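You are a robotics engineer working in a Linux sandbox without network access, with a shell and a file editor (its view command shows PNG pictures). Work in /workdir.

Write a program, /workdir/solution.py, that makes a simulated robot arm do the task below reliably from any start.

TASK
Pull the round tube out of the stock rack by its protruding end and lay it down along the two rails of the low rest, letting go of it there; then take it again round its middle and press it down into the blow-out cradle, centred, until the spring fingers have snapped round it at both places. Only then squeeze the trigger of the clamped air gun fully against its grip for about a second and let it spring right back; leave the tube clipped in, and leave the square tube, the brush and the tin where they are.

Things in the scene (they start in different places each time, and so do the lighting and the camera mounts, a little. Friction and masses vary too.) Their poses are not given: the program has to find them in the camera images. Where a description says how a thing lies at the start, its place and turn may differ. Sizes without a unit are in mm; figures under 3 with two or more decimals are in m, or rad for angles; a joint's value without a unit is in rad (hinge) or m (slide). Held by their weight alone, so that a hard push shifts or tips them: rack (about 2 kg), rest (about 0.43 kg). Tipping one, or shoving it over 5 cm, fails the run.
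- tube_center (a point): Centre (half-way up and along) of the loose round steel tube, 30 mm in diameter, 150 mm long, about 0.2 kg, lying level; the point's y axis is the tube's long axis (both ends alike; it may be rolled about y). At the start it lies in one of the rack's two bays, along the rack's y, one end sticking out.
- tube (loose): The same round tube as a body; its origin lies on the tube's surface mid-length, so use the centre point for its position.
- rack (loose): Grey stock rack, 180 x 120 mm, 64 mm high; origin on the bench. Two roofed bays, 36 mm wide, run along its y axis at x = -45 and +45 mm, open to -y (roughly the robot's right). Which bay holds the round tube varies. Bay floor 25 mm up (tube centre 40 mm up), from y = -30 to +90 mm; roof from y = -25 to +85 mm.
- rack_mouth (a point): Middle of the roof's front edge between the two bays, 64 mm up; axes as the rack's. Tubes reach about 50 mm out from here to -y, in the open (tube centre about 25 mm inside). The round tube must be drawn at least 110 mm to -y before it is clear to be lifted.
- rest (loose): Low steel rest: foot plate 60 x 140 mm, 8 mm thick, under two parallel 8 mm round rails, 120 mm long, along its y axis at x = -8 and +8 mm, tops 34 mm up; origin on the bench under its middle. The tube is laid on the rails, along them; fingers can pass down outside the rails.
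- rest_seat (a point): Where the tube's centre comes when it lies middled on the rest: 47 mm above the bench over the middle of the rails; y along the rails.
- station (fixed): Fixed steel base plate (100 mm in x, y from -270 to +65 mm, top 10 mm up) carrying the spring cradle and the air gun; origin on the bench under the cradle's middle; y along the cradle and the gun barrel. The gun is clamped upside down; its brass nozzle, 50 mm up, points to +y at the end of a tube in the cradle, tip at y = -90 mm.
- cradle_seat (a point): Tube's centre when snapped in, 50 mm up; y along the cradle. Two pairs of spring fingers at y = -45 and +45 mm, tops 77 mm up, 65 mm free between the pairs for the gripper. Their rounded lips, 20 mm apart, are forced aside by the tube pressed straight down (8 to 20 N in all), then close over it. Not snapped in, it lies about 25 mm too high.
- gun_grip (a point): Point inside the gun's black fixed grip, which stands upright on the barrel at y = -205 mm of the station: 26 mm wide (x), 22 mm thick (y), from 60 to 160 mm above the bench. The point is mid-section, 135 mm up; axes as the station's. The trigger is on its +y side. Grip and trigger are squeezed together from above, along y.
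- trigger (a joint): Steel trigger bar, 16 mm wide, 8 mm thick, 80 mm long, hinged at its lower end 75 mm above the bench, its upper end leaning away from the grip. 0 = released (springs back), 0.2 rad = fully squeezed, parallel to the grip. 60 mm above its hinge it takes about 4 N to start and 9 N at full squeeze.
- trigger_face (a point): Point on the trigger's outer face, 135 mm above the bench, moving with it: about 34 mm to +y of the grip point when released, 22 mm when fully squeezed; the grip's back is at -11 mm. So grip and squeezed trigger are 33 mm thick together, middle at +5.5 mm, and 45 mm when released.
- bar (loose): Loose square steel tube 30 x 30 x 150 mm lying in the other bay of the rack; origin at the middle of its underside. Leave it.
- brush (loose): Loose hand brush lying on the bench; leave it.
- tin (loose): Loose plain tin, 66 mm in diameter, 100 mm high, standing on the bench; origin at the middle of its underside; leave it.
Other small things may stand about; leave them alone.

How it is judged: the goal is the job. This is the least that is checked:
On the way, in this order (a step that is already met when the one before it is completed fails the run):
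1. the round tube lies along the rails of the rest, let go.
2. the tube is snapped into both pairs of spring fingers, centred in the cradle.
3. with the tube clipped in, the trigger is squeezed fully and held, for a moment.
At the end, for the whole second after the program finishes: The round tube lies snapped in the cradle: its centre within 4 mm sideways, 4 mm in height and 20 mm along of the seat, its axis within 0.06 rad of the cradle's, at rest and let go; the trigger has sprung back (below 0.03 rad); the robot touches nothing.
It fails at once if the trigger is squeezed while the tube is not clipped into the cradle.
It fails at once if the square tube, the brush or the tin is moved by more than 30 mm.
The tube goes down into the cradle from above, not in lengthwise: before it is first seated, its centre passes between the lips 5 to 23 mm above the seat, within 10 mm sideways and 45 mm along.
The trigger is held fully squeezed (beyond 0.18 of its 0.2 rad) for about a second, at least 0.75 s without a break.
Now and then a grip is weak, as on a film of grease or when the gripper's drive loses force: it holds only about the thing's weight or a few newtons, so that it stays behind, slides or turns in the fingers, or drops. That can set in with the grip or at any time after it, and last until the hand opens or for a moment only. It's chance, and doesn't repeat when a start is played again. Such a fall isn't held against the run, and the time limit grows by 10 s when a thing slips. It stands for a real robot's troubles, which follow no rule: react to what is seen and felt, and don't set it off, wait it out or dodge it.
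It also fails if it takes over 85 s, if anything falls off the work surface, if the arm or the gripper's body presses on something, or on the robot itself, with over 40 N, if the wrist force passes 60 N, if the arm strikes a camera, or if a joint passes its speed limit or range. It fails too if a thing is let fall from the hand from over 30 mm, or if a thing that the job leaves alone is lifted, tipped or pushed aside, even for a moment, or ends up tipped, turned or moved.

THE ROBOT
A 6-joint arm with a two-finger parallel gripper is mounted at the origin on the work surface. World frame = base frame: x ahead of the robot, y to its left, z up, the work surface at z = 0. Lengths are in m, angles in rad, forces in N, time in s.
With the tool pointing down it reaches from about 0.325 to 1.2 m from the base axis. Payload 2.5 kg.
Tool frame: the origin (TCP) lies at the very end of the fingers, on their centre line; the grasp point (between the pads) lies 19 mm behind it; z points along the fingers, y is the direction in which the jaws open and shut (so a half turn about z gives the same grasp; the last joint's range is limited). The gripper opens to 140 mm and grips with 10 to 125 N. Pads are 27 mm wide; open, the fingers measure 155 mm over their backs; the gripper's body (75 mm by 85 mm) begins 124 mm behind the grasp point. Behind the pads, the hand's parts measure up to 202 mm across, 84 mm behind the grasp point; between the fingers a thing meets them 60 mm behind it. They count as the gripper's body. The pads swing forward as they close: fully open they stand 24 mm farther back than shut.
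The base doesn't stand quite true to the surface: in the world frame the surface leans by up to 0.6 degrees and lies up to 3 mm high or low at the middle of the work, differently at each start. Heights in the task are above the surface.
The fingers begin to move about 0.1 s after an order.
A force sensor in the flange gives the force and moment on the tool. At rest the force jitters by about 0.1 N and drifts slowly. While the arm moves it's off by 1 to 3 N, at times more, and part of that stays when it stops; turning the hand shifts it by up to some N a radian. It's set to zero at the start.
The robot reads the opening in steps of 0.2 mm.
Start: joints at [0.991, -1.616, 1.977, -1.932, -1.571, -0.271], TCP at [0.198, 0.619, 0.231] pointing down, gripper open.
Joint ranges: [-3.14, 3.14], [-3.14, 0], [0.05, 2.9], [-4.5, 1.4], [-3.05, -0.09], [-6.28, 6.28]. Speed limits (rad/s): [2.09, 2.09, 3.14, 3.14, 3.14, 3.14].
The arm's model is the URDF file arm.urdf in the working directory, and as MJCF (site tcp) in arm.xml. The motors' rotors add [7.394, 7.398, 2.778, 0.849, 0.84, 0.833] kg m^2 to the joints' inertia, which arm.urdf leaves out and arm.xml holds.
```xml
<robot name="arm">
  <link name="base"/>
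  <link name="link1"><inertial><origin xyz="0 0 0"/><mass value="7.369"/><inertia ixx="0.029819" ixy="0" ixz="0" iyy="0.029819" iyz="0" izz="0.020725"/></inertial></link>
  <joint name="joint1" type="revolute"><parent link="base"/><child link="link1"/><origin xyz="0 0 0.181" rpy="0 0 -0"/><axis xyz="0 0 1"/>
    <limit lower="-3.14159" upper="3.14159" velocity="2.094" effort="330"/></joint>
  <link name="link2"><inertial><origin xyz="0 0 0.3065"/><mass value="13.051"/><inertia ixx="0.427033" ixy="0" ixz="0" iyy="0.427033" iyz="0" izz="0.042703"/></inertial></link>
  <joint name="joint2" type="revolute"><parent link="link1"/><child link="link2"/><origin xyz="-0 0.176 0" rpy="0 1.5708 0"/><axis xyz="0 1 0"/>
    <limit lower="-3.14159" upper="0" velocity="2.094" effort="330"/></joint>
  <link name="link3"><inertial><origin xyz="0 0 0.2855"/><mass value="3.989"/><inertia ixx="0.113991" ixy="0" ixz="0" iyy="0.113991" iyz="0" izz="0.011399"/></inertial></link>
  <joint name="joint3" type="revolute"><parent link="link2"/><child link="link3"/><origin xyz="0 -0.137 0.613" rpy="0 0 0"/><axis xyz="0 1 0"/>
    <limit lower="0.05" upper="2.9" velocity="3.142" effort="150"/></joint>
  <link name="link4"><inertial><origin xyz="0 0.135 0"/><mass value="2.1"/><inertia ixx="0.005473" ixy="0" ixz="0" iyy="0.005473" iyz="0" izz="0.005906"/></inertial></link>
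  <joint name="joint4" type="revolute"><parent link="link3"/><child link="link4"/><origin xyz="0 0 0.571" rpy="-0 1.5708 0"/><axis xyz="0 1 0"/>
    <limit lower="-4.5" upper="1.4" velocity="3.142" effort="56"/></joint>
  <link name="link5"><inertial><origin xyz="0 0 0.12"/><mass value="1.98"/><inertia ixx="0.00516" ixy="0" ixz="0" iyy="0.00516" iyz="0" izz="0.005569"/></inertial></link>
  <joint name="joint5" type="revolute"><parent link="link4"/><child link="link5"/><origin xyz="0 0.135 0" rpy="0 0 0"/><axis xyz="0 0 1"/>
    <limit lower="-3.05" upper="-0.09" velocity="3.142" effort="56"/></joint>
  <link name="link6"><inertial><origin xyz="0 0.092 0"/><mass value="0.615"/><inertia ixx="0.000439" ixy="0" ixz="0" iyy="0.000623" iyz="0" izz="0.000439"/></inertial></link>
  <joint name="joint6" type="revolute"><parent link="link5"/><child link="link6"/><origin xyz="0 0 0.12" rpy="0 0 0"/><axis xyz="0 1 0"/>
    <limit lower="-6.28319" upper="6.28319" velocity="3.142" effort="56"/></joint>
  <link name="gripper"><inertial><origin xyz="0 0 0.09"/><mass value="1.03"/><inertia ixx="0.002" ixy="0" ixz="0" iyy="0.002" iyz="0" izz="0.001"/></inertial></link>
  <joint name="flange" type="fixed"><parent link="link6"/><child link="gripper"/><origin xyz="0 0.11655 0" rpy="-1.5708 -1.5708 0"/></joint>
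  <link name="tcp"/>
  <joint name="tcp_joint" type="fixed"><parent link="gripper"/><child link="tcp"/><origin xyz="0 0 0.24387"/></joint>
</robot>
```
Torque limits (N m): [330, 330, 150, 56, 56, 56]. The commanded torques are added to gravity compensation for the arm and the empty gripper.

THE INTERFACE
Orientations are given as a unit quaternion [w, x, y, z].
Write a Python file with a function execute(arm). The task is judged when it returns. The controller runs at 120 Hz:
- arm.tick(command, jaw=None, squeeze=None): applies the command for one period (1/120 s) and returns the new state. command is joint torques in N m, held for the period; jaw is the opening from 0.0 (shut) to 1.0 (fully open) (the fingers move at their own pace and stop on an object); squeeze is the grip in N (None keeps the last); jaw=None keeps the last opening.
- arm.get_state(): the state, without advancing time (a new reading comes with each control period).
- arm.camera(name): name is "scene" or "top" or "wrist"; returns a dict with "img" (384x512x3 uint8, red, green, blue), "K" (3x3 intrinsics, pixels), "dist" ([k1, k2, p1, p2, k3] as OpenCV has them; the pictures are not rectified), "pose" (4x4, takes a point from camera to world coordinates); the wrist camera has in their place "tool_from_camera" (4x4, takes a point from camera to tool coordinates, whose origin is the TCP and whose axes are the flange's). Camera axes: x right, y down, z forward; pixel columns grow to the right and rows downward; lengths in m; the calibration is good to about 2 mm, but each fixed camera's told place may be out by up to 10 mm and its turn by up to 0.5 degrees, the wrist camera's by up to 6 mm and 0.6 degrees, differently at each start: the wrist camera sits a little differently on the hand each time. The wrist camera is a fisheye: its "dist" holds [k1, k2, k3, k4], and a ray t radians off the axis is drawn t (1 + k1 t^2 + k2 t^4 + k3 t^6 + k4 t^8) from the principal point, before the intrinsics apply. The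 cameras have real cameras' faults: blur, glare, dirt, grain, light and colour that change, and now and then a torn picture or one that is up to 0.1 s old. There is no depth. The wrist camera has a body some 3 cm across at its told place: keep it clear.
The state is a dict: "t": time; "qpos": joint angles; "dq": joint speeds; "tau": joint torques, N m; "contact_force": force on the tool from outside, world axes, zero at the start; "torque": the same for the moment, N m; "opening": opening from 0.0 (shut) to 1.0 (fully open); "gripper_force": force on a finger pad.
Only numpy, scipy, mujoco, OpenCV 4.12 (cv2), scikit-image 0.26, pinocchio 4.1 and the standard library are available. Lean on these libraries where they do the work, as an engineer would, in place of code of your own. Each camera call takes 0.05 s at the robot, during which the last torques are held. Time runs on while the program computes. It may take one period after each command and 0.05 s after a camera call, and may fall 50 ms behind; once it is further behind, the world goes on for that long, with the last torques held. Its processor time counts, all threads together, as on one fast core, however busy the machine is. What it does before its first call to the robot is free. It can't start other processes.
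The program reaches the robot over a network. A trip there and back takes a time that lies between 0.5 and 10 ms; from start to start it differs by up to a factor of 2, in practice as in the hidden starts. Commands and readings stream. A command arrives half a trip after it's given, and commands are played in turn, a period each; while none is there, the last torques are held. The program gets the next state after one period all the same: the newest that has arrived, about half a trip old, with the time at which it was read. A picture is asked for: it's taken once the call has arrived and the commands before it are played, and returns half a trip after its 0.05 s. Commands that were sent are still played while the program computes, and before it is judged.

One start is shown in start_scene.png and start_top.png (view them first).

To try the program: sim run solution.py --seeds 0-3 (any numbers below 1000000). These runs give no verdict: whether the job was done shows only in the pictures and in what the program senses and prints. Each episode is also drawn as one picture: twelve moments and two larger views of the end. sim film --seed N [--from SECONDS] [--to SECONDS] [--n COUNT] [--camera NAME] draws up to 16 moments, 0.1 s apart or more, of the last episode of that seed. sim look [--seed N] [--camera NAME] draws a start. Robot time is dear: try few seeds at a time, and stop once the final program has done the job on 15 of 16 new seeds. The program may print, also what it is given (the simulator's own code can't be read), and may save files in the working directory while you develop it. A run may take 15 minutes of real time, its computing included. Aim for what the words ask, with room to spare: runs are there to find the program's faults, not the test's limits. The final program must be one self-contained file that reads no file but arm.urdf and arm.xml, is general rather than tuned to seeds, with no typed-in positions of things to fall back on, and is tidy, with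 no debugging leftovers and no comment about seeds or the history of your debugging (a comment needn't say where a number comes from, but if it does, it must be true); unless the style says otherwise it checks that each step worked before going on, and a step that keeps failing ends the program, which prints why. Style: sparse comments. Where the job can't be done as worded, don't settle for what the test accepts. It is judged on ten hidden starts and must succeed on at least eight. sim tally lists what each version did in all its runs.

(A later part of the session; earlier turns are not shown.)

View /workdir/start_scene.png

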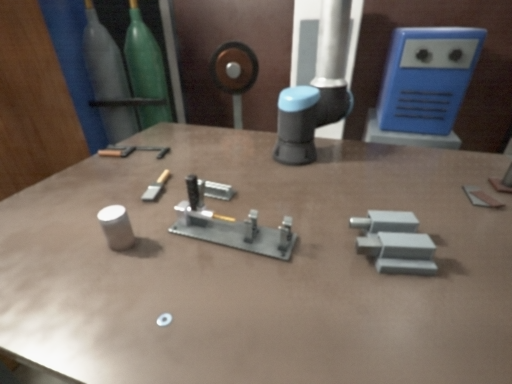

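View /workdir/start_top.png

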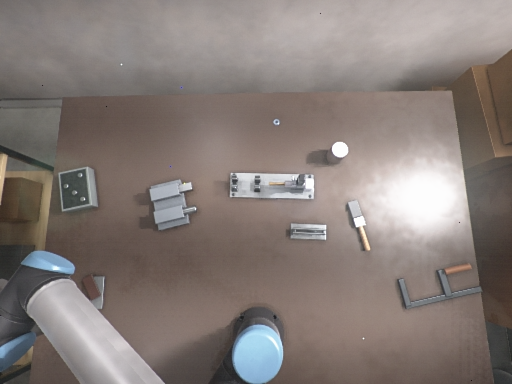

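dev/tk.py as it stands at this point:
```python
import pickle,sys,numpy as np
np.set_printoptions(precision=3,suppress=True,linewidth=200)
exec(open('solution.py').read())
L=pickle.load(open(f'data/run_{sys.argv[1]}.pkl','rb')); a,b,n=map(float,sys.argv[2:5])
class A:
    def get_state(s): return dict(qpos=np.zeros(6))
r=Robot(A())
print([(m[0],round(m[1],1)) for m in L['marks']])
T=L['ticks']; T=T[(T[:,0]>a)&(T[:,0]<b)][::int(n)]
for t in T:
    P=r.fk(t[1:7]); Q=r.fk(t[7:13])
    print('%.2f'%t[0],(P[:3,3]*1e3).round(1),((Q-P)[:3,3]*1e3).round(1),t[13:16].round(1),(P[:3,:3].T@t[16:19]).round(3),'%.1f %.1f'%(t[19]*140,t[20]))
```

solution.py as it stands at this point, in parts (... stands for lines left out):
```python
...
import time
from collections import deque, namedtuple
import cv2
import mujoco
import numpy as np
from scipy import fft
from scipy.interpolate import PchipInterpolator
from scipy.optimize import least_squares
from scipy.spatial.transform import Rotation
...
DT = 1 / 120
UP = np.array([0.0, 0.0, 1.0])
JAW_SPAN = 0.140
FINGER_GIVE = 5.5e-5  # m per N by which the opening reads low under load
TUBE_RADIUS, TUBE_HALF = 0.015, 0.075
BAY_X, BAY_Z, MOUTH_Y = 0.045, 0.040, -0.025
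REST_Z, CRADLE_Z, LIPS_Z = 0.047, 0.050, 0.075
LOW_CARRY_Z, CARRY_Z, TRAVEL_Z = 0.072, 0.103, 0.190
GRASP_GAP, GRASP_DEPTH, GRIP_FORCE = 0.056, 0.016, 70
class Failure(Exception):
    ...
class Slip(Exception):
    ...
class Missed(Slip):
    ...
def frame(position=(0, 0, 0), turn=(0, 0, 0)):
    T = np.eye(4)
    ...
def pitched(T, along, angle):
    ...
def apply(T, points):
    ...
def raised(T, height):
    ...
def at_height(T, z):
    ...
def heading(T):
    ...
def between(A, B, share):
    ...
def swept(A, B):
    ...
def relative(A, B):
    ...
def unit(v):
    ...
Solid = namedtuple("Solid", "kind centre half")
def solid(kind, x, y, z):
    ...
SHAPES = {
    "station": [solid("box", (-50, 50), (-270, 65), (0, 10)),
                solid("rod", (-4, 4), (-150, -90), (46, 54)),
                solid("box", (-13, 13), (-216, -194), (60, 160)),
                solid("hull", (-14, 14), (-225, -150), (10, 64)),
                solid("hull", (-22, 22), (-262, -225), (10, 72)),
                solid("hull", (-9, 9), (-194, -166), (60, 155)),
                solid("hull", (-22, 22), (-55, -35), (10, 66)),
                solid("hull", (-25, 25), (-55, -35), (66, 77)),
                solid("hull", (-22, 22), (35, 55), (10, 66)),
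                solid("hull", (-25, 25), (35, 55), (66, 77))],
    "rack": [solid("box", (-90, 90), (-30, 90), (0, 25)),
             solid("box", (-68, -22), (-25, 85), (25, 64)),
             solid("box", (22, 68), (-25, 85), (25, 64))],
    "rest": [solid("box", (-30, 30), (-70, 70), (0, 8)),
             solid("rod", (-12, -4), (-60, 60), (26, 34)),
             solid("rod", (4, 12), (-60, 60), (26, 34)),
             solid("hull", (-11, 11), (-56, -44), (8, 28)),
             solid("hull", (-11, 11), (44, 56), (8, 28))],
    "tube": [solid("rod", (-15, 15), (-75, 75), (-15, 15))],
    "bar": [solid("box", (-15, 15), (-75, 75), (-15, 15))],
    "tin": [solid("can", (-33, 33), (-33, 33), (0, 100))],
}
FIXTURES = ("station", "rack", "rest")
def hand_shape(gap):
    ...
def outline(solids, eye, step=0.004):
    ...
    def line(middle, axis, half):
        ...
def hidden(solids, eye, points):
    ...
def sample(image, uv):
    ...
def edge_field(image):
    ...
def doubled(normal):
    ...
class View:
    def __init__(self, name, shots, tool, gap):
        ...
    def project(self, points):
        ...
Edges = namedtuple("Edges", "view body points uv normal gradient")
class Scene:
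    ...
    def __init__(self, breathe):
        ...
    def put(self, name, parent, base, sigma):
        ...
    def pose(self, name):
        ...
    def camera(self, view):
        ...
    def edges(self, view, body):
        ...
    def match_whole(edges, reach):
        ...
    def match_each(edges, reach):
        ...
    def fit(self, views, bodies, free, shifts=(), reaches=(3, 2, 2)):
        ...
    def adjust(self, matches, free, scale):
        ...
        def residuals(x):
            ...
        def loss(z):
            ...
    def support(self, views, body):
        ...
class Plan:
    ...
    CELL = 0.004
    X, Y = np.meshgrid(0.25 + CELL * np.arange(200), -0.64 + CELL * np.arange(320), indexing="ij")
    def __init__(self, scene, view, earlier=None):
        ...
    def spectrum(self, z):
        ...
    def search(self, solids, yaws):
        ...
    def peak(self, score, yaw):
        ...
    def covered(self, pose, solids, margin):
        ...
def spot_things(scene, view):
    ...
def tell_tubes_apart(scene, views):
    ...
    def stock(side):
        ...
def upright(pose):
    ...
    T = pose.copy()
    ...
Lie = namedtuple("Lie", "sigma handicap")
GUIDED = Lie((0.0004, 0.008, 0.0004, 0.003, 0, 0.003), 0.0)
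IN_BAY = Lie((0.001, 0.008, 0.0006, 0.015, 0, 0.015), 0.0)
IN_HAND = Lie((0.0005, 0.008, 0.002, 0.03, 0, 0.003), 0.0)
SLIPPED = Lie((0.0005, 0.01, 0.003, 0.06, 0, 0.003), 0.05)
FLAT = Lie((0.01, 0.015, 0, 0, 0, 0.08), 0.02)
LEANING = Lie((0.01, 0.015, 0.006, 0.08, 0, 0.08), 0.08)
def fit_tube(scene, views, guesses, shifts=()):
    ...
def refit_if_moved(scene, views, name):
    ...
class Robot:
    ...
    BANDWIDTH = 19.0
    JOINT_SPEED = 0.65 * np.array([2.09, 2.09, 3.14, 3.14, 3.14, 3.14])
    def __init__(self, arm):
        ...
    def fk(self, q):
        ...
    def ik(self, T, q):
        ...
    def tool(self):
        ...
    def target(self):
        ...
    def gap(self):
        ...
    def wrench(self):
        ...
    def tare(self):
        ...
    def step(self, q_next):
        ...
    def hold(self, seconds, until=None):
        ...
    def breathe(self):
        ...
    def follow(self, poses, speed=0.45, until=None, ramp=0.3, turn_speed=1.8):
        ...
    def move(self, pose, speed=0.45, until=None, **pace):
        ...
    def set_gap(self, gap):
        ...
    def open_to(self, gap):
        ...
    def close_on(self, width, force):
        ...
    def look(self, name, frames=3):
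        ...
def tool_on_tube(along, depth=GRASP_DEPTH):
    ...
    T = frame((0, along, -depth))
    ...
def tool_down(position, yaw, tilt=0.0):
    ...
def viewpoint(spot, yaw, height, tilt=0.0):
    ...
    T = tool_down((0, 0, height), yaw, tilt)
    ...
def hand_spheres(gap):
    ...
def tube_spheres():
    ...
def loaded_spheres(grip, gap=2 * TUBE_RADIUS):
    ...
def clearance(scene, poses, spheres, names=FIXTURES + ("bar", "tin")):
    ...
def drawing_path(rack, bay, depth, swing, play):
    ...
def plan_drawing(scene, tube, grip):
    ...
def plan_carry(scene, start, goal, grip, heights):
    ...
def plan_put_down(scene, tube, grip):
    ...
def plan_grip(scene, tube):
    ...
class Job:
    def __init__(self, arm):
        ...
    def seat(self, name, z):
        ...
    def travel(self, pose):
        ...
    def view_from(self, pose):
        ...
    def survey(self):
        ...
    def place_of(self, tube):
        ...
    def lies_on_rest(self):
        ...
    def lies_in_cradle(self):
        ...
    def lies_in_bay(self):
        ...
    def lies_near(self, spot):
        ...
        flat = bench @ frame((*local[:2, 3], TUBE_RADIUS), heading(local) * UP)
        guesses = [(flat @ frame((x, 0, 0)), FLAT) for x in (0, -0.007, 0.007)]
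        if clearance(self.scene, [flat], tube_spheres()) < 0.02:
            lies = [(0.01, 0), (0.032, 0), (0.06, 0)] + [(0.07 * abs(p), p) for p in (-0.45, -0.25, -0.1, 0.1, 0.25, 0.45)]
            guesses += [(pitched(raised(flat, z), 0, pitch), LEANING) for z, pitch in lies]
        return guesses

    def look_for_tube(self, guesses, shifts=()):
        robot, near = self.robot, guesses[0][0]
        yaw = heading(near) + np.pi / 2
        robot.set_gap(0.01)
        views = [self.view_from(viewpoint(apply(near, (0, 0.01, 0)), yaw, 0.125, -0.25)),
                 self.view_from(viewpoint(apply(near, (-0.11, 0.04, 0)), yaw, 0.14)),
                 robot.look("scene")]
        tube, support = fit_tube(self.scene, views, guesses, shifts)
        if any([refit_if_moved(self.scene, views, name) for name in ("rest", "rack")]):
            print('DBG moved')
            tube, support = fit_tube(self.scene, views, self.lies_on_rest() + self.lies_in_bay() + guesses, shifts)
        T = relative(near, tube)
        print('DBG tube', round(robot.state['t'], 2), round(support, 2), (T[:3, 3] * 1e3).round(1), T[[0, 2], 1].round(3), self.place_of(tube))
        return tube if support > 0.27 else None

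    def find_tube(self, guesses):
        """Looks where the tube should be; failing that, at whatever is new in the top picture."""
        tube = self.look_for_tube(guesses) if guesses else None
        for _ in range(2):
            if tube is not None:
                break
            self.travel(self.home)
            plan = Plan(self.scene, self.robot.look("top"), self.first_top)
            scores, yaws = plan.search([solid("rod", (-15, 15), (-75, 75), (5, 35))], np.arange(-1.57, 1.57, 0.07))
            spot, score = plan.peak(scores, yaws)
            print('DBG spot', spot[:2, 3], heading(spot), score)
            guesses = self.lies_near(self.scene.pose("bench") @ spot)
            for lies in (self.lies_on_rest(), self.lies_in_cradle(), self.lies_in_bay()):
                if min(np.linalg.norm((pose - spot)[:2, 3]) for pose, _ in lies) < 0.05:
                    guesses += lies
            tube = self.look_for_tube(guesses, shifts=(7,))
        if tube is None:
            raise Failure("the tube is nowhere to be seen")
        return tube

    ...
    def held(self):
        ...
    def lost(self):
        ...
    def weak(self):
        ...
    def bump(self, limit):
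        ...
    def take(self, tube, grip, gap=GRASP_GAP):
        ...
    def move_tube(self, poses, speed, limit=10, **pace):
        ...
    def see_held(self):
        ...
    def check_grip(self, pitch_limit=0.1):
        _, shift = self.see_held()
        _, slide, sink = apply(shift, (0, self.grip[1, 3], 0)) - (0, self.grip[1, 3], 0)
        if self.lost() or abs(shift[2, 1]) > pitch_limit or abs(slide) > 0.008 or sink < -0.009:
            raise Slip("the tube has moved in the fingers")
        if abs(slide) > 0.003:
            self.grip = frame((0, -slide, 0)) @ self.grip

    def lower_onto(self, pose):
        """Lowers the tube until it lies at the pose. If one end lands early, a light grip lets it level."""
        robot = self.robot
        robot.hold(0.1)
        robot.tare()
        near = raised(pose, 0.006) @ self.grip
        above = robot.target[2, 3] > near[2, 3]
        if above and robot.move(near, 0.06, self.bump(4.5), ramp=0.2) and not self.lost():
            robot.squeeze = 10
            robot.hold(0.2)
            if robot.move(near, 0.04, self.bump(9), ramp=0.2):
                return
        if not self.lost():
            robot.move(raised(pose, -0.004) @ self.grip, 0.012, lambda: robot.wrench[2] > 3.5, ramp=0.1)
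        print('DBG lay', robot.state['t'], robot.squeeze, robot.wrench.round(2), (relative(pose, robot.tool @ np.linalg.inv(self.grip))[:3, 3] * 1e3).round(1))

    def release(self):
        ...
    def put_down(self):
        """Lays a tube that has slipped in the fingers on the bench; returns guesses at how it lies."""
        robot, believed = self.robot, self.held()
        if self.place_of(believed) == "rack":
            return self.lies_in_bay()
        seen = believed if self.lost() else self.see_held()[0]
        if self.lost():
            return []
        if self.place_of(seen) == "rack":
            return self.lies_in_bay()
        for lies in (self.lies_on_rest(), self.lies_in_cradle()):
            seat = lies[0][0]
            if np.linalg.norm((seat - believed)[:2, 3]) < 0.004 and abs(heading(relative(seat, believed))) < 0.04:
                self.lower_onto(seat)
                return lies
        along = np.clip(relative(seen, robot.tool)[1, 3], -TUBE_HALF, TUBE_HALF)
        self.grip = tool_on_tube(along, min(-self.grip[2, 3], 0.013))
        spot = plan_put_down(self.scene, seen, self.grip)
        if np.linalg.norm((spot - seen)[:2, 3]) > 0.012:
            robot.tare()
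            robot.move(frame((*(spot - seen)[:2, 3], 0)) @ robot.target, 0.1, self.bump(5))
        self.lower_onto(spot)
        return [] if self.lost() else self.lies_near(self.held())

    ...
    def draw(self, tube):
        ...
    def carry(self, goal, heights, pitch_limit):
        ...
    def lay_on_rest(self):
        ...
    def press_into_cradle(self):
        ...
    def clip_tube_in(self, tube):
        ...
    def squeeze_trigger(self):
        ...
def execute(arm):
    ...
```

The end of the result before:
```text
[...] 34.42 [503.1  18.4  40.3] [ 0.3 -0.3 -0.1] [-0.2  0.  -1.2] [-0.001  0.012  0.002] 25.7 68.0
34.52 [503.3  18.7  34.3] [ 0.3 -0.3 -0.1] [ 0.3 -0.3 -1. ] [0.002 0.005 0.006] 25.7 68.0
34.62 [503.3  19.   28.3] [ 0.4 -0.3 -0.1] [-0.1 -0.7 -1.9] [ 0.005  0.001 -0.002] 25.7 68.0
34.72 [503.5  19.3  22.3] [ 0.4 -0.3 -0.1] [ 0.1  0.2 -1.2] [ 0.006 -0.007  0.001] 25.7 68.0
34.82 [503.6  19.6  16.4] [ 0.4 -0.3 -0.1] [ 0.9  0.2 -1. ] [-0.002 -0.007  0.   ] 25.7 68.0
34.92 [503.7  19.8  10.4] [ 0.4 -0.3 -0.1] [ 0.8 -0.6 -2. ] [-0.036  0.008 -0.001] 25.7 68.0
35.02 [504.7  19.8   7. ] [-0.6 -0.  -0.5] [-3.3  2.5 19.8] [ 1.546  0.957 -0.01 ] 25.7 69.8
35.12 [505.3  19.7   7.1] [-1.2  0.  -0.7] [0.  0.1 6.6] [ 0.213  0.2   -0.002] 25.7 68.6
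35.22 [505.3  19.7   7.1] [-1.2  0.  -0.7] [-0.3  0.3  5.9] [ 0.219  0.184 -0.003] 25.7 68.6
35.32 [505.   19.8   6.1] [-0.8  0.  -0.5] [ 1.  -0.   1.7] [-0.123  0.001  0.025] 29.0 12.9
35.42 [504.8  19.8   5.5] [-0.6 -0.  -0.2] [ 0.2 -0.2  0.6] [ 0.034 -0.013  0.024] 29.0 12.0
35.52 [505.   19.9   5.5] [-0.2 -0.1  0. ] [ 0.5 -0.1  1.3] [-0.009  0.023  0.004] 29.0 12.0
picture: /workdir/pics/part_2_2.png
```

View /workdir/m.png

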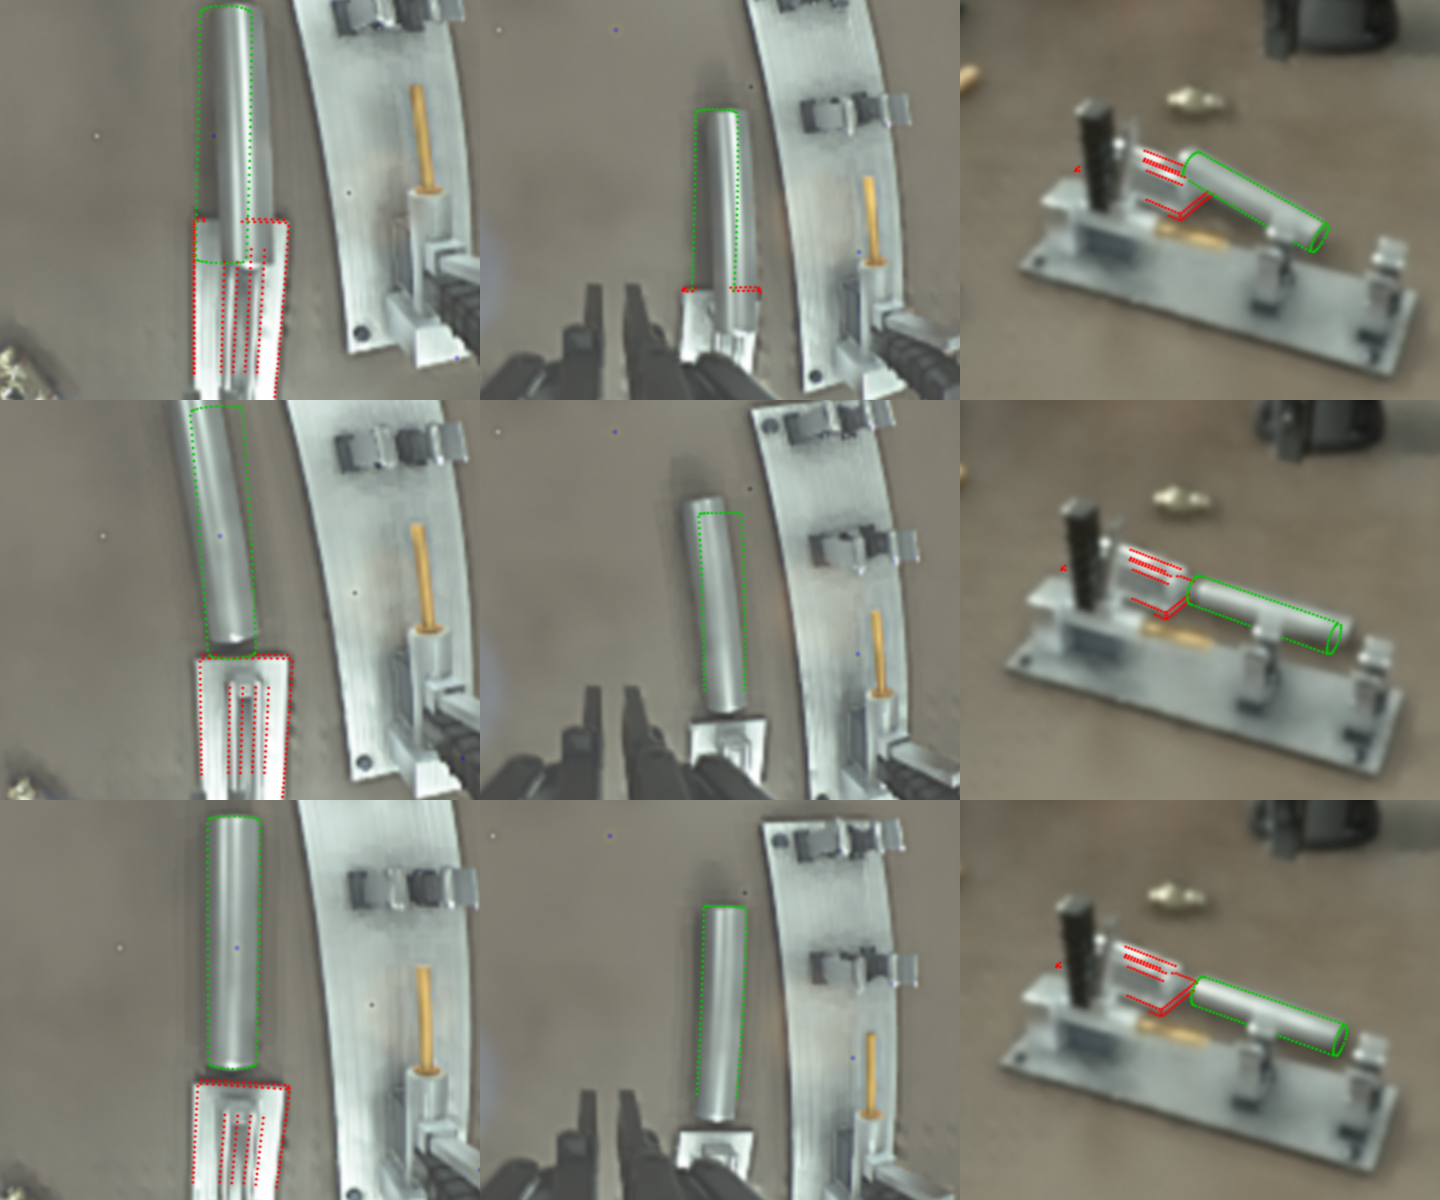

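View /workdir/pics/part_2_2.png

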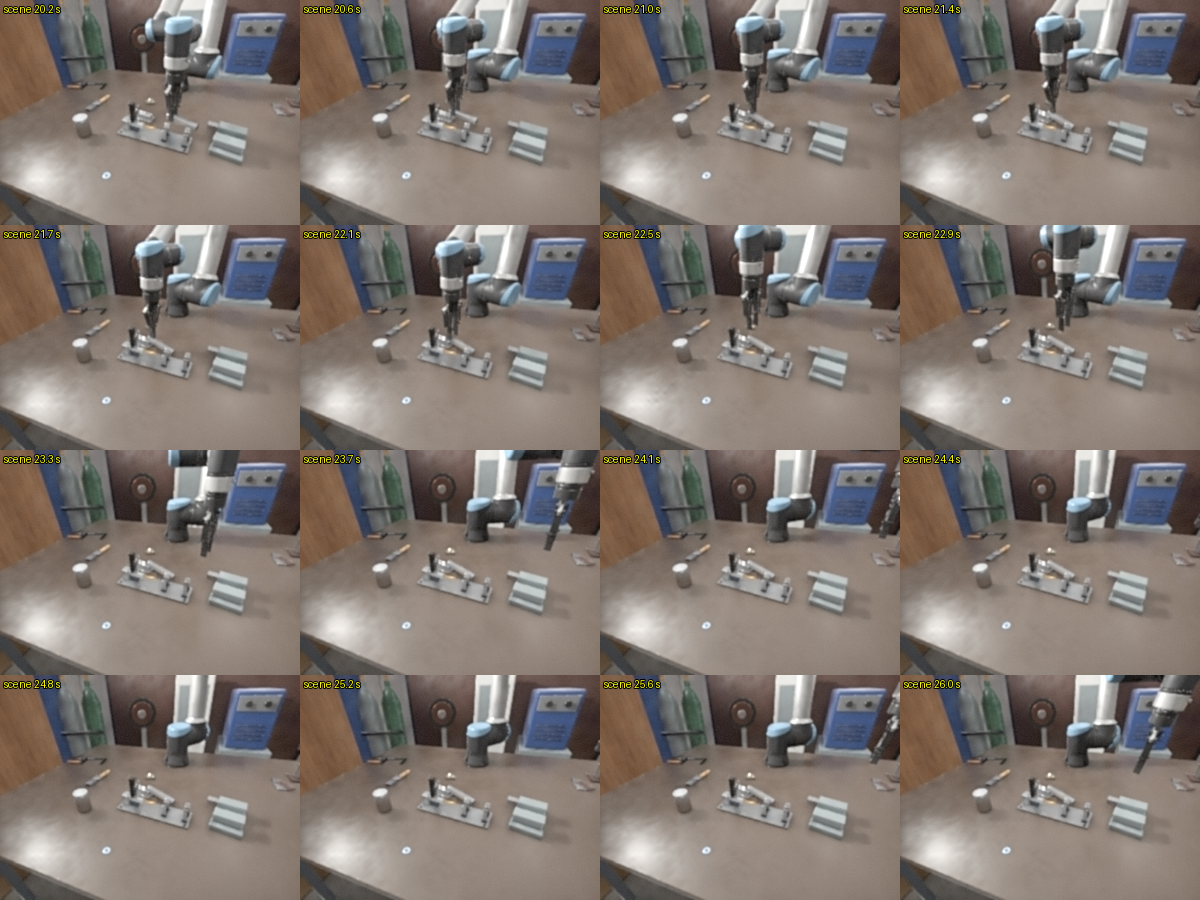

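```bash
cd /workdir; cat > dev/t6.py <<'E'
exec(open('dev/u2.py').read())
L,V=load('d2'); I=[]
for a,b in ((37,37.6),(48.5,49.2)):
    sc=scene_at(L,'put_down',1 if a<40 else 2)
    I+=[overlay(sc,v,['tube'],3,(480,400)) for v in V if a-.6<v.t<b and v.name!='top']
L,V=load('d11'); sc=scene_at(L,'lower_onto',1)
I+=[overlay(sc,v,['tube'],3,(480,400)) for v in V if 31<v.t<32.5]
sc=scene_at(L,'take',2)
I+=[overlay(sc,v,['tube'],3,(480,400)) for v in V if 36<v.t<40]
tile(I,3)
E
python dev/t6.py; python dev/tk.py d2 35.3 37 8 | cut -c1-130
```

View /workdir/m.png

```text
[('survey', 0.0), ('clip_tube_in', 12.9), ('draw', 12.9), ('take', 13.1), ('move_tube', 15.5), ('check_grip', 17.5), ('see_held', 
35.31 [477.8  14.6   5.7] [-0.2 -0.   0. ] [ 0.5 -0.2 -0.2] [0.012 0.365 0.002] 55.9 0.0
35.38 [477.8  14.6   5.5] [-0.2 -0.   0.1] [ 0.6 -0.1  0.1] [ 0.008  0.375 -0.007] 55.9 0.0
35.44 [477.8  14.6   5.5] [-0.2 -0.   0.1] [ 0.6 -0.3  0.1] [0.001 0.366 0.   ] 55.0 0.0
35.51 [478.1  14.5   5.7] [-0.4  0.  -0. ] [2.4 0.6 0.2] [-0.523  0.809 -0.036] 39.9 0.7
35.58 [478.   14.6   5.7] [-0.4 -0.   0. ] [ 1.7 -0.7  2.4] [-0.414  0.316 -0.022] 32.6 5.4
35.64 [478.4  14.5   5.9] [-0.8  0.1 -0.3] [ 1.1 -0.1  3.2] [-0.106  0.281 -0.073] 30.2 34.2
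35.71 [478.7  14.4   6.1] [-1.1  0.2 -0.5] [ 1.7 -0.   2.6] [-0.309  0.382 -0.025] 28.6 63.6
35.77 [478.7  14.3   6.2] [-1.1  0.2 -0.5] [1.5 0.1 2.5] [-0.206  0.341 -0.019] 28.6 63.6
35.84 [478.7  14.3   6.1] [-1.1  0.2 -0.5] [1.3 0.2 2.6] [-0.145  0.344 -0.019] 28.6 63.6
35.91 [478.8  14.3   6.1] [-1.1  0.2 -0.5] [1.2 0.3 2.5] [-0.156  0.333 -0.022] 28.6 63.6
35.98 [478.7  14.3   6.1] [-1.1  0.2 -0.5] [1.3 0.3 2.5] [-0.156  0.34  -0.017] 28.6 63.6
36.04 [478.8  14.3   6.1] [-1.1  0.2 -0.5] [1.3 0.3 2.6] [-0.126  0.347 -0.02 ] 28.6 63.6
36.11 [478.7  14.4   6.3] [-1.1  0.2 -0.4] [ 1.   0.9 -1.4] [-0.157  0.518 -0.018] 28.6 63.7
36.17 [478.1  14.7   7.6] [-0.5 -0.   0.3] [ 0.   1.  -3.1] [ 0.023  0.538 -0.006] 28.6 63.7
36.24 [477.7  15.   11.3] [ 0.1 -0.1  1. ] [-0.   0.6 -3. ] [0.014 0.499 0.003] 28.6 63.7
36.31 [477.7  15.3  17.4] [ 0.2 -0.2  1.4] [ 0.1  0.7 -2.9] [0.004 0.432 0.005] 28.6 63.7
36.38 [477.8  15.7  25.8] [ 0.2 -0.1  1.7] [-0.2  0.8 -2.5] [-0.017  0.365  0.008] 28.6 63.7
36.44 [477.9  16.2  35.4] [ 0.2 -0.1  1.7] [-0.3 -1.6 -1.9] [0.013 0.1   0.   ] 28.6 63.7
36.51 [478.   16.5  43.3] [ 0.2 -0.1  1.4] [-0.6 -1.1 -1.2] [-0.007  0.037  0.009] 28.6 63.8
36.58 [478.1  16.8  49. ] [ 0.2 -0.1  1.1] [ 0.3 -0.9 -1.2] [ 0.008 -0.007  0.003] 28.6 63.8
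36.64 [478.2  16.9  52.6] [ 0.2 -0.1  0.8] [-0.3 -1.1 -0.8] [-0.011 -0.057  0.013] 28.6 63.8
36.71 [478.2  17.   53.8] [ 0.2 -0.1  0.5] [ 0.2 -0.6 -0.6] [-0.022 -0.053  0.   ] 28.6 63.8
36.77 [478.1  17.   53.9] [ 0.3 -0.2  0.5] [ 0.4  0.1 -1.8] [-0.008  0.01  -0.005] 28.6 63.7
36.89 [478.1  17.1  53.9] [ 0.3 -0.2  0.5] [ 0.2 -0.1 -1.9] [ 0.011  0.002 -0.001] 28.6 63.7
```

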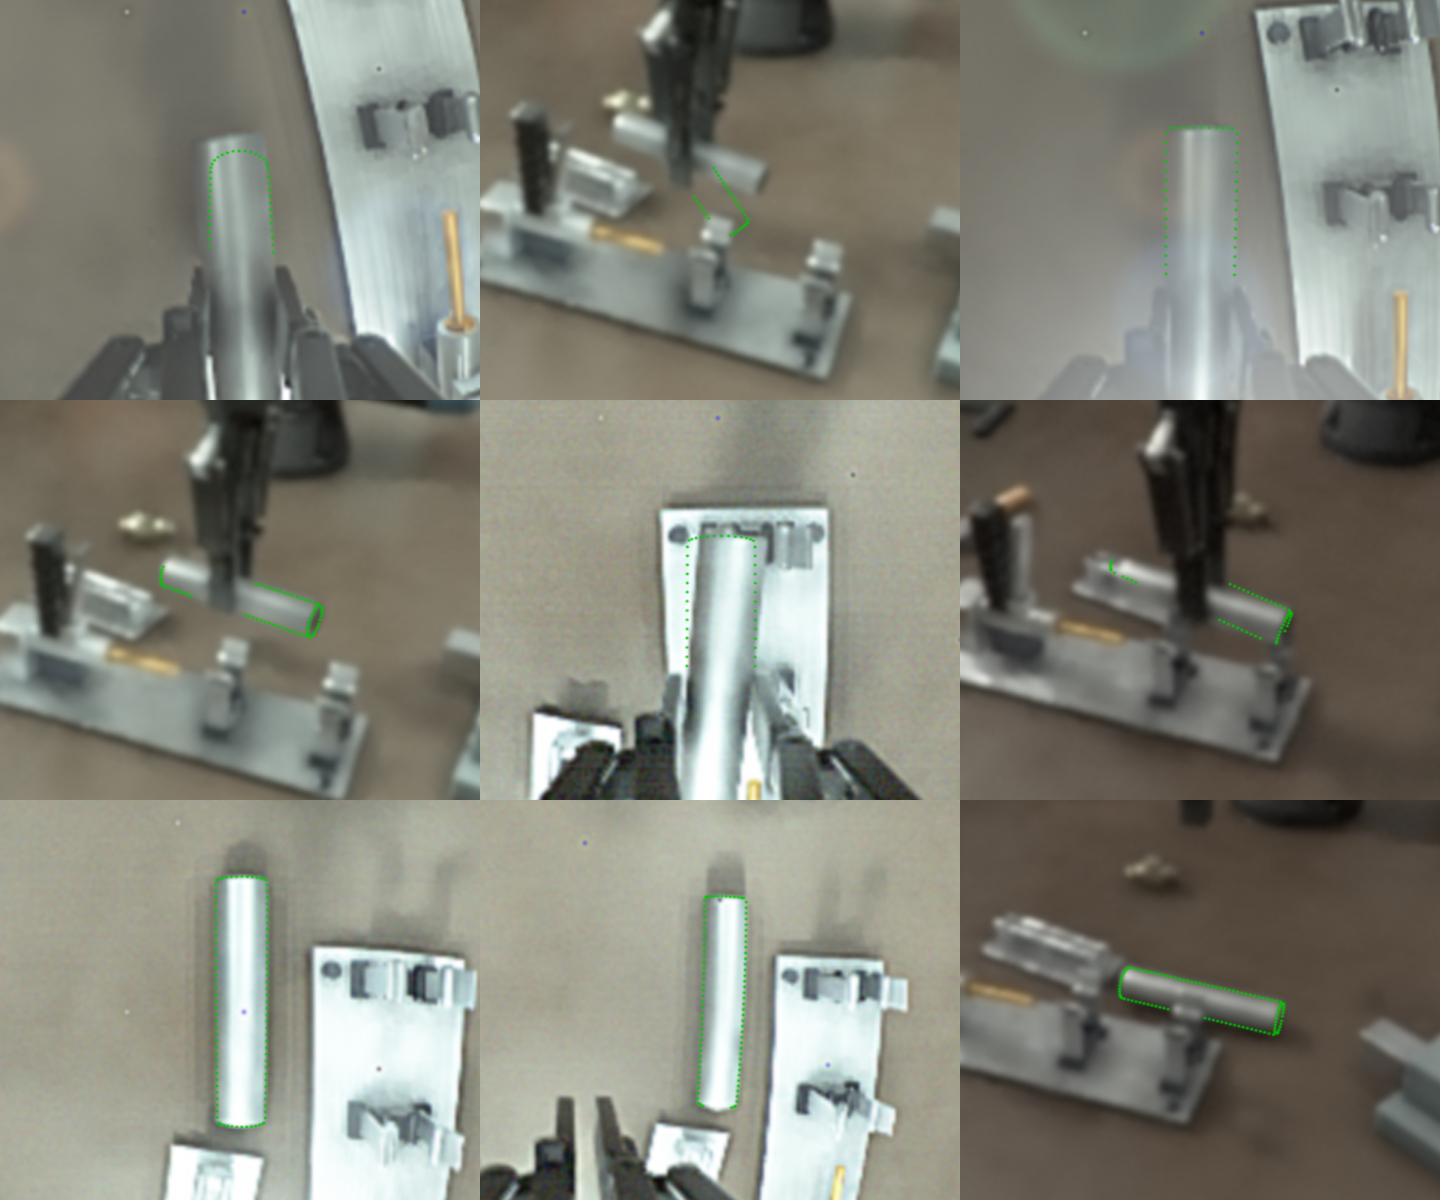

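```bash
cd /workdir; cp data/s14.pkl data/run_s14.pkl; for s in 2 8 9 11; do cp data/s$s.pkl data/run_s$s.pkl; done; cp data/run_153402.pkl data/run_s0.pkl; cat > dev/t7.py <<'E'
exec(open('dev/u2.py').read())
def crisp(image,sig=2.0,k=1.0,c=2):
    gx, gy = (cv2.Sobel(image, cv2.CV_32F, i, 1 - i, scale=1 / 8) for i in (1, 0))
    xx, yy, xy = (cv2.GaussianBlur((a * b).mean(2),(0,0),.5) for a, b in ((gx, gx), (gy, gy), (gx, gy)))
    m=np.sqrt(xx+yy); floor=c+k*np.median(m[::4,::4])
    ridge=np.maximum(m-cv2.GaussianBlur(m,(0,0),sig),0)/(m+floor)
    return np.dstack([xx-yy,2*xy])*(2.5*ridge/(xx+yy+1e-3))[...,None]
rng=np.random.default_rng(0)
def scorer(sc,views):
    parts=[]
    for v in views:
        e=sc.edges(v,'tube')
        if len(e.uv)<5: continue
        T=relative(sc.camera(v),sc.pose('tube')); J=v.project(apply(T,e.points))[1]@T[:3,:3]
        A=np.concatenate([J,np.cross(e.points[:,None],J)],2).astype('f4')
        parts.append((v,e.uv.astype('f4'),A.reshape(-1,6),doubled(e.normal).astype('f4').ravel()))
    n=sum(len(p[1]) for p in parts)+10
    return lambda D: sum(sample(v.crisp,uv+(D.astype('f4')@A.T).reshape(len(D),-1,2)).reshape(len(D),-1)@d for v,uv,A,d in parts)/n
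def search(sc,views,pose,spread,n=3000):
    sc.put('tube',None,pose,spread); f=scorer(sc,views); spread=np.array(spread)
    D=rng.uniform(-1,1,(n,6))*spread
    fine=np.minimum(spread,(.002,.02,.003,.04,0,.025))
    for k in (1,.5,.25):
        top=D[np.argsort(-f(D))[:40]]
        D=np.vstack([top,np.clip(np.repeat(top,20,0)+rng.normal(size=(800,6))*fine*k*.6,-spread,spread)])
    d=D[f(D).argmax()]
    pose=pose@frame(d[:3],d[3:])
    sc.put('tube',None,pose,spread); f=scorer(sc,views)
    D=rng.normal(size=(500,6))*fine*(.4,.2,.4,.4,0,.4); d=D[f(D).argmax()]; pose=pose@frame(d[:3],d[3:])
    sc.put('tube',None,pose,spread)
    return pose,scorer(sc,views)(np.zeros((1,6)))[0]
sets=[]
for tag in ('d2','d11','s14','s9','s8','s0'):
    L,V=load(tag); M=L['marks']
    for i,m in enumerate(M):
        if m[0]=='look_for_tube':
            nx=M[i+1]; sc=Scene(lambda:None); sc.parent,sc.base,sc.offset,sc.sigma=pickle.loads(nx[2])
            sets.append((tag,m[1],sc,[v for v in V if m[1]<v.t<=nx[1] and v.name!='top'],upright(sc.pose('tube'))))
if __name__=='__main__':
  for par in ((2,1,2),(1.3,1,1),(3,1,1),(2,2,0.5),None):
    print(par); I=[]
    for tag,t,sc,vs,T0 in sets:
        for v in vs: v.crisp=crisp(v.image,*par) if par else v.field
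        R=[]; t0=time.time()
        for k in range(6):
            P=T0@frame(rng.uniform(-1,1,3)*(.008,.01,.008),rng.uniform(-1,1,3)*(.1,0,.06))
            R.append(search(sc,vs,P,(.018,.025,.016,.2,0,.15)))
        b=max(R,key=lambda r:r[1]); err=lambda P,Q:max(np.linalg.norm((apply(P,(0,y,0))-apply(Q,(0,y,0)))) for y in(-.075,.075))*1e3
        print(tag,'%.0f'%t,'best %.2f dev %.1f'%(b[1],err(b[0],T0)),' '.join('%.2f/%.0f'%(r[1],err(r[0],b[0])) for r in R),'%.2fs'%((time.time()-t0)/6))
        sc.put('tube',None,b[0],np.zeros(6))
        if tag=='d2' and len(I)<9: I+=[overlay(sc,v,['tube'],3,(480,400)) for v in vs]
    if par==(2,1,2): tile(I,3)
E
python dev/t7.py
```

View /workdir/m.png

```text
(2, 1, 2)
d2 25 best 0.40 dev 21.3 0.38/3 0.40/0 0.31/15 0.31/17 0.40/2 0.40/2 0.06s
d2 42 best 0.37 dev 16.8 0.37/0 0.36/4 0.37/1 0.37/3 0.37/1 0.37/1 0.04s
d2 52 best 0.34 dev 1.5 0.34/1 0.34/0 0.34/1 0.34/2 0.34/1 0.34/2 0.04s
d2 64 best 0.32 dev 11.0 0.32/3 0.32/2 0.32/2 0.32/2 0.32/0 0.31/3 0.04s
d2 76 best 0.32 dev 14.0 0.32/0 0.32/1 0.31/4 0.31/3 0.32/1 0.31/2 0.05s
d11 24 best 0.43 dev 1.9 0.43/0 0.43/1 0.43/1 0.42/3 0.43/1 0.42/1 0.04s
d11 36 best 0.44 dev 1.2 0.42/5 0.43/1 0.44/0 0.43/2 0.43/1 0.43/4 0.04s
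d11 49 best 0.33 dev 1.9 0.30/5 0.31/2 0.33/0 0.27/15 0.32/1 0.32/2 0.04s
s14 27 best 0.35 dev 10.8 0.35/1 0.35/0 0.35/1 0.34/2 0.34/1 0.34/11 0.05s
s14 39 best 0.35 dev 2.0 0.34/0 0.35/0 0.35/2 0.30/14 0.34/2 0.30/13 0.04s
s9 24 best 0.39 dev 10.4 0.39/1 0.39/0 0.39/1 0.39/1 0.39/2 0.39/1 0.05s
s9 36 best 0.32 dev 13.2 0.30/3 0.31/1 0.32/1 0.31/1 0.32/0 0.31/1 0.05s
s8 18 best 0.42 dev 23.9 0.39/39 0.38/39 0.41/2 0.38/39 0.38/40 0.42/0 0.03s
s8 33 best 0.45 dev 2.5 0.45/2 0.45/0 0.45/1 0.45/1 0.44/2 0.44/1 0.04s
s8 47 best 0.41 dev 13.9 0.41/1 0.41/1 0.41/0 0.41/2 0.41/2 0.41/1 0.03s
s0 23 best 0.48 dev 0.4 0.48/1 0.48/1 0.47/2 0.48/1 0.48/0 0.48/1 0.04s
s0 35 best 0.33 dev 12.9 0.33/1 0.32/1 0.32/2 0.33/0 0.33/2 0.33/1 0.04s
(1.3, 1, 1)
d2 25 best 0.34 dev 21.5 0.34/1 0.33/2 0.34/1 0.34/0 0.33/3 0.33/1 0.04s
d2 42 best 0.30 dev 16.7 0.30/0 0.29/2 0.29/1 0.29/1 0.29/2 0.29/1 0.03s
d2 52 best 0.26 dev 1.6 0.25/4 0.25/4 0.26/0 0.25/3 0.26/1 0.26/1 0.03s
d2 64 best 0.23 dev 11.6 0.22/3 0.23/2 0.23/0 0.22/5 0.23/3 0.23/2 0.03s
d2 76 best 0.24 dev 1.3 0.24/1 0.24/2 0.23/2 0.24/3 0.24/0 0.24/2 0.03s
d11 24 best 0.32 dev 2.1 0.32/0 0.31/3 0.31/2 0.32/1 0.32/2 0.31/3 0.03s
d11 36 best 0.32 dev 1.3 0.32/1 0.31/1 0.32/1 0.32/0 0.31/1 0.31/1 0.03s
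d11 49 best 0.26 dev 1.6 0.25/2 0.25/4 0.25/1 0.25/2 0.26/0 0.24/2 0.03s
s14 27 best 0.27 dev 2.2 0.27/2 0.26/2 0.27/2 0.27/3 0.27/1 0.27/0 0.04s
s14 39 best 0.27 dev 1.0 0.26/3 0.27/0 0.27/2 0.27/1 0.27/1 0.21/13 0.04s
s9 24 best 0.28 dev 10.8 0.28/0 0.28/1 0.28/1 0.28/1 0.28/1 0.28/0 0.04s
s9 36 best 0.24 dev 1.3 0.22/13 0.22/12 0.24/1 0.24/0 0.24/2 0.24/4 0.04s
s8 18 best 0.34 dev 0.8 0.34/2 0.27/15 0.26/15 0.26/16 0.34/0 0.33/3 0.03s
s8 33 best 0.35 dev 2.8 0.34/1 0.34/1 0.34/2 0.35/0 0.34/1 0.34/1 0.03s
s8 47 best 0.29 dev 13.3 0.28/1 0.29/0 0.28/12 0.28/13 0.28/1 0.29/2 0.03s
s0 23 best 0.36 dev 0.9 0.35/2 0.36/0 0.36/1 0.35/3 0.35/3 0.36/2 0.04s
s0 35 best 0.25 dev 1.1 0.22/13 0.24/3 0.25/0 0.25/2 0.25/2 0.25/2 0.03s
(3, 1, 1)
d2 25 best 0.47 dev 29.2 0.47/0 0.42/30 0.43/30 0.42/28 0.42/29 0.43/29 0.04s
d2 42 best 0.46 dev 16.3 0.45/3 0.46/1 0.46/0 0.45/2 0.45/2 0.45/2 0.03s
d2 52 best 0.44 dev 1.6 0.43/2 0.42/3 0.43/2 0.43/3 0.43/2 0.44/0 0.04s
d2 64 best 0.42 dev 10.3 0.40/4 0.41/4 0.37/45 0.42/3 0.42/0 0.39/44 0.03s
d2 76 best 0.42 dev 13.4 0.42/0 0.40/2 0.41/1 0.42/1 0.41/2 0.41/1 0.03s
d11 24 best 0.52 dev 2.2 0.52/1 0.51/1 0.49/3 0.51/1 0.51/0 0.52/0 0.03s
d11 36 best 0.57 dev 0.8 0.57/0 0.56/2 0.55/1 0.55/1 0.56/1 0.56/1 0.03s
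d11 49 best 0.40 dev 2.0 0.40/0 0.40/2 0.40/3 0.40/1 0.39/2 0.40/1 0.03s
s14 27 best 0.44 dev 10.8 0.44/2 0.43/2 0.41/20 0.44/0 0.43/3 0.44/0 0.04s
s14 39 best 0.42 dev 2.6 0.39/6 0.42/0 0.41/2 0.38/13 0.32/17 0.38/13 0.03s
s9 24 best 0.50 dev 11.0 0.50/1 0.50/0 0.50/1 0.50/1 0.50/1 0.50/1 0.04s
s9 36 best 0.41 dev 12.9 0.40/1 0.41/2 0.38/4 0.40/1 0.39/4 0.41/0 0.04s
s8 18 best 0.49 dev 15.5 0.49/0 0.49/1 0.47/2 0.49/2 0.46/4 0.49/2 0.03s
s8 33 best 0.55 dev 1.8 0.54/2 0.55/2 0.55/0 0.52/14 0.54/1 0.55/1 0.04s
s8 47 best 0.54 dev 12.6 0.53/2 0.54/0 0.53/2 0.53/1 0.53/1 0.52/2 0.04s
s0 23 best 0.59 dev 0.9 0.59/1 0.59/2 0.59/1 0.59/1 0.59/0 0.59/2 0.03s
s0 35 best 0.43 dev 12.6 0.40/2 0.39/4 0.42/1 0.42/3 0.43/2 0.43/0 0.03s
(2, 2, 0.5)
d2 25 best 0.41 dev 21.3 0.38/10 0.41/1 0.41/1 0.41/0 0.41/1 0.41/1 0.03s
d2 42 best 0.38 dev 16.9 0.38/0 0.38/2 0.37/5 0.38/4 0.38/1 0.37/1 0.03s
d2 52 best 0.35 dev 1.3 0.34/2 0.35/0 0.35/2 0.35/2 0.35/3 0.35/1 0.04s
d2 64 best 0.33 dev 10.8 0.32/1 0.33/1 0.32/3 0.32/3 0.33/0 0.32/2 0.04s
d2 76 best 0.33 dev 13.9 0.32/1 0.33/2 0.30/15 0.33/0 0.31/2 0.33/1 0.04s
d11 24 best 0.41 dev 1.7 0.41/1 0.41/1 0.41/0 0.41/1 0.41/1 0.40/2 0.05s
d11 36 best 0.42 dev 0.8 0.41/1 0.41/1 0.42/1 0.42/0 0.42/1 0.42/1 0.05s
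d11 49 best 0.31 dev 2.1 0.31/2 0.31/2 0.31/2 0.31/0 0.31/3 0.31/2 0.04s
s14 27 best 0.34 dev 10.6 0.34/0 0.34/0 0.33/1 0.33/2 0.33/1 0.33/1 0.03s
s14 39 best 0.34 dev 1.6 0.34/0 0.30/13 0.30/13 0.29/13 0.29/14 0.32/2 0.03s
s9 24 best 0.39 dev 10.5 0.39/2 0.39/1 0.39/0 0.39/2 0.39/1 0.39/1 0.04s
s9 36 best 0.32 dev 13.0 0.32/3 0.32/2 0.32/1 0.32/0 0.31/3 0.32/1 0.04s
s8 18 best 0.40 dev 15.7 0.38/2 0.40/0 0.39/41 0.37/4 0.38/3 0.39/2 0.03s
s8 33 best 0.46 dev 2.5 0.46/0 0.43/3 0.45/1 0.44/2 0.46/1 0.45/1 0.04s
s8 47 best 0.42 dev 13.1 0.41/1 0.42/0 0.40/3 0.38/3 0.42/1 0.38/12 0.03s
s0 23 best 0.46 dev 1.8 0.45/2 0.45/3 0.46/1 0.46/0 0.46/3 0.45/1 0.03s
s0 35 best 0.32 dev 13.0 0.31/3 0.29/15 0.32/0 0.31/1 0.32/1 0.31/1 0.03s
None
d2 25 best 0.72 dev 23.5 0.71/1 0.71/2 0.70/2 0.71/1 0.72/0 0.71/1 0.04s
d2 42 best 0.72 dev 16.4 0.72/0 0.72/2 0.71/3 0.71/1 0.71/1 0.67/7 0.05s
d2 52 best 0.70 dev 2.6 0.70/0 0.70/2 0.70/2 0.70/2 0.69/2 0.70/1 0.04s
d2 64 best 0.64 dev 26.1 0.60/7 0.58/17 0.58/17 0.64/0 0.63/1 0.60/10 0.05s
d2 76 best 0.52 dev 12.6 0.52/1 0.52/1 0.52/1 0.52/12 0.52/0 0.51/11 0.05s
d11 24 best 0.63 dev 7.1 0.63/1 0.62/1 0.63/1 0.63/1 0.63/0 0.63/1 0.04s
d11 36 best 0.72 dev 3.8 0.71/2 0.70/1 0.71/1 0.71/2 0.72/0 0.71/1 0.04s
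d11 49 best 0.57 dev 2.0 0.57/1 0.54/2 0.48/12 0.57/0 0.49/12 0.55/1 0.03s
s14 27 best 0.56 dev 10.4 0.56/0 0.55/2 0.56/2 0.54/2 0.55/3 0.54/11 0.04s
s14 39 best 0.57 dev 1.6 0.56/2 0.56/1 0.56/1 0.57/0 0.56/1 0.56/1 0.03s
s9 24 best 0.64 dev 0.6 0.61/12 0.62/4 0.64/0 0.64/2 0.61/12 0.61/12 0.04s
s9 36 best 0.54 dev 2.8 0.51/2 0.54/0 0.53/2 0.47/16 0.49/14 0.44/24 0.03s
s8 18 best 0.75 dev 7.1 0.71/5 0.72/2 0.71/6 0.71/6 0.71/6 0.75/0 0.03s
s8 33 best 0.68 dev 4.2 0.68/1 0.68/2 0.68/1 0.67/1 0.67/2 0.68/0 0.04s
s8 47 best 0.58 dev 0.7 0.54/2 0.57/14 0.58/0 0.55/16 0.56/16 0.56/16 0.03s
s0 23 best 0.68 dev 1.2 0.68/1 0.66/4 0.68/0 0.68/1 0.68/1 0.68/2 0.03s
s0 35 best 0.50 dev 1.0 0.49/1 0.49/1 0.48/3 0.49/3 0.50/0 0.42/14 0.03s
```

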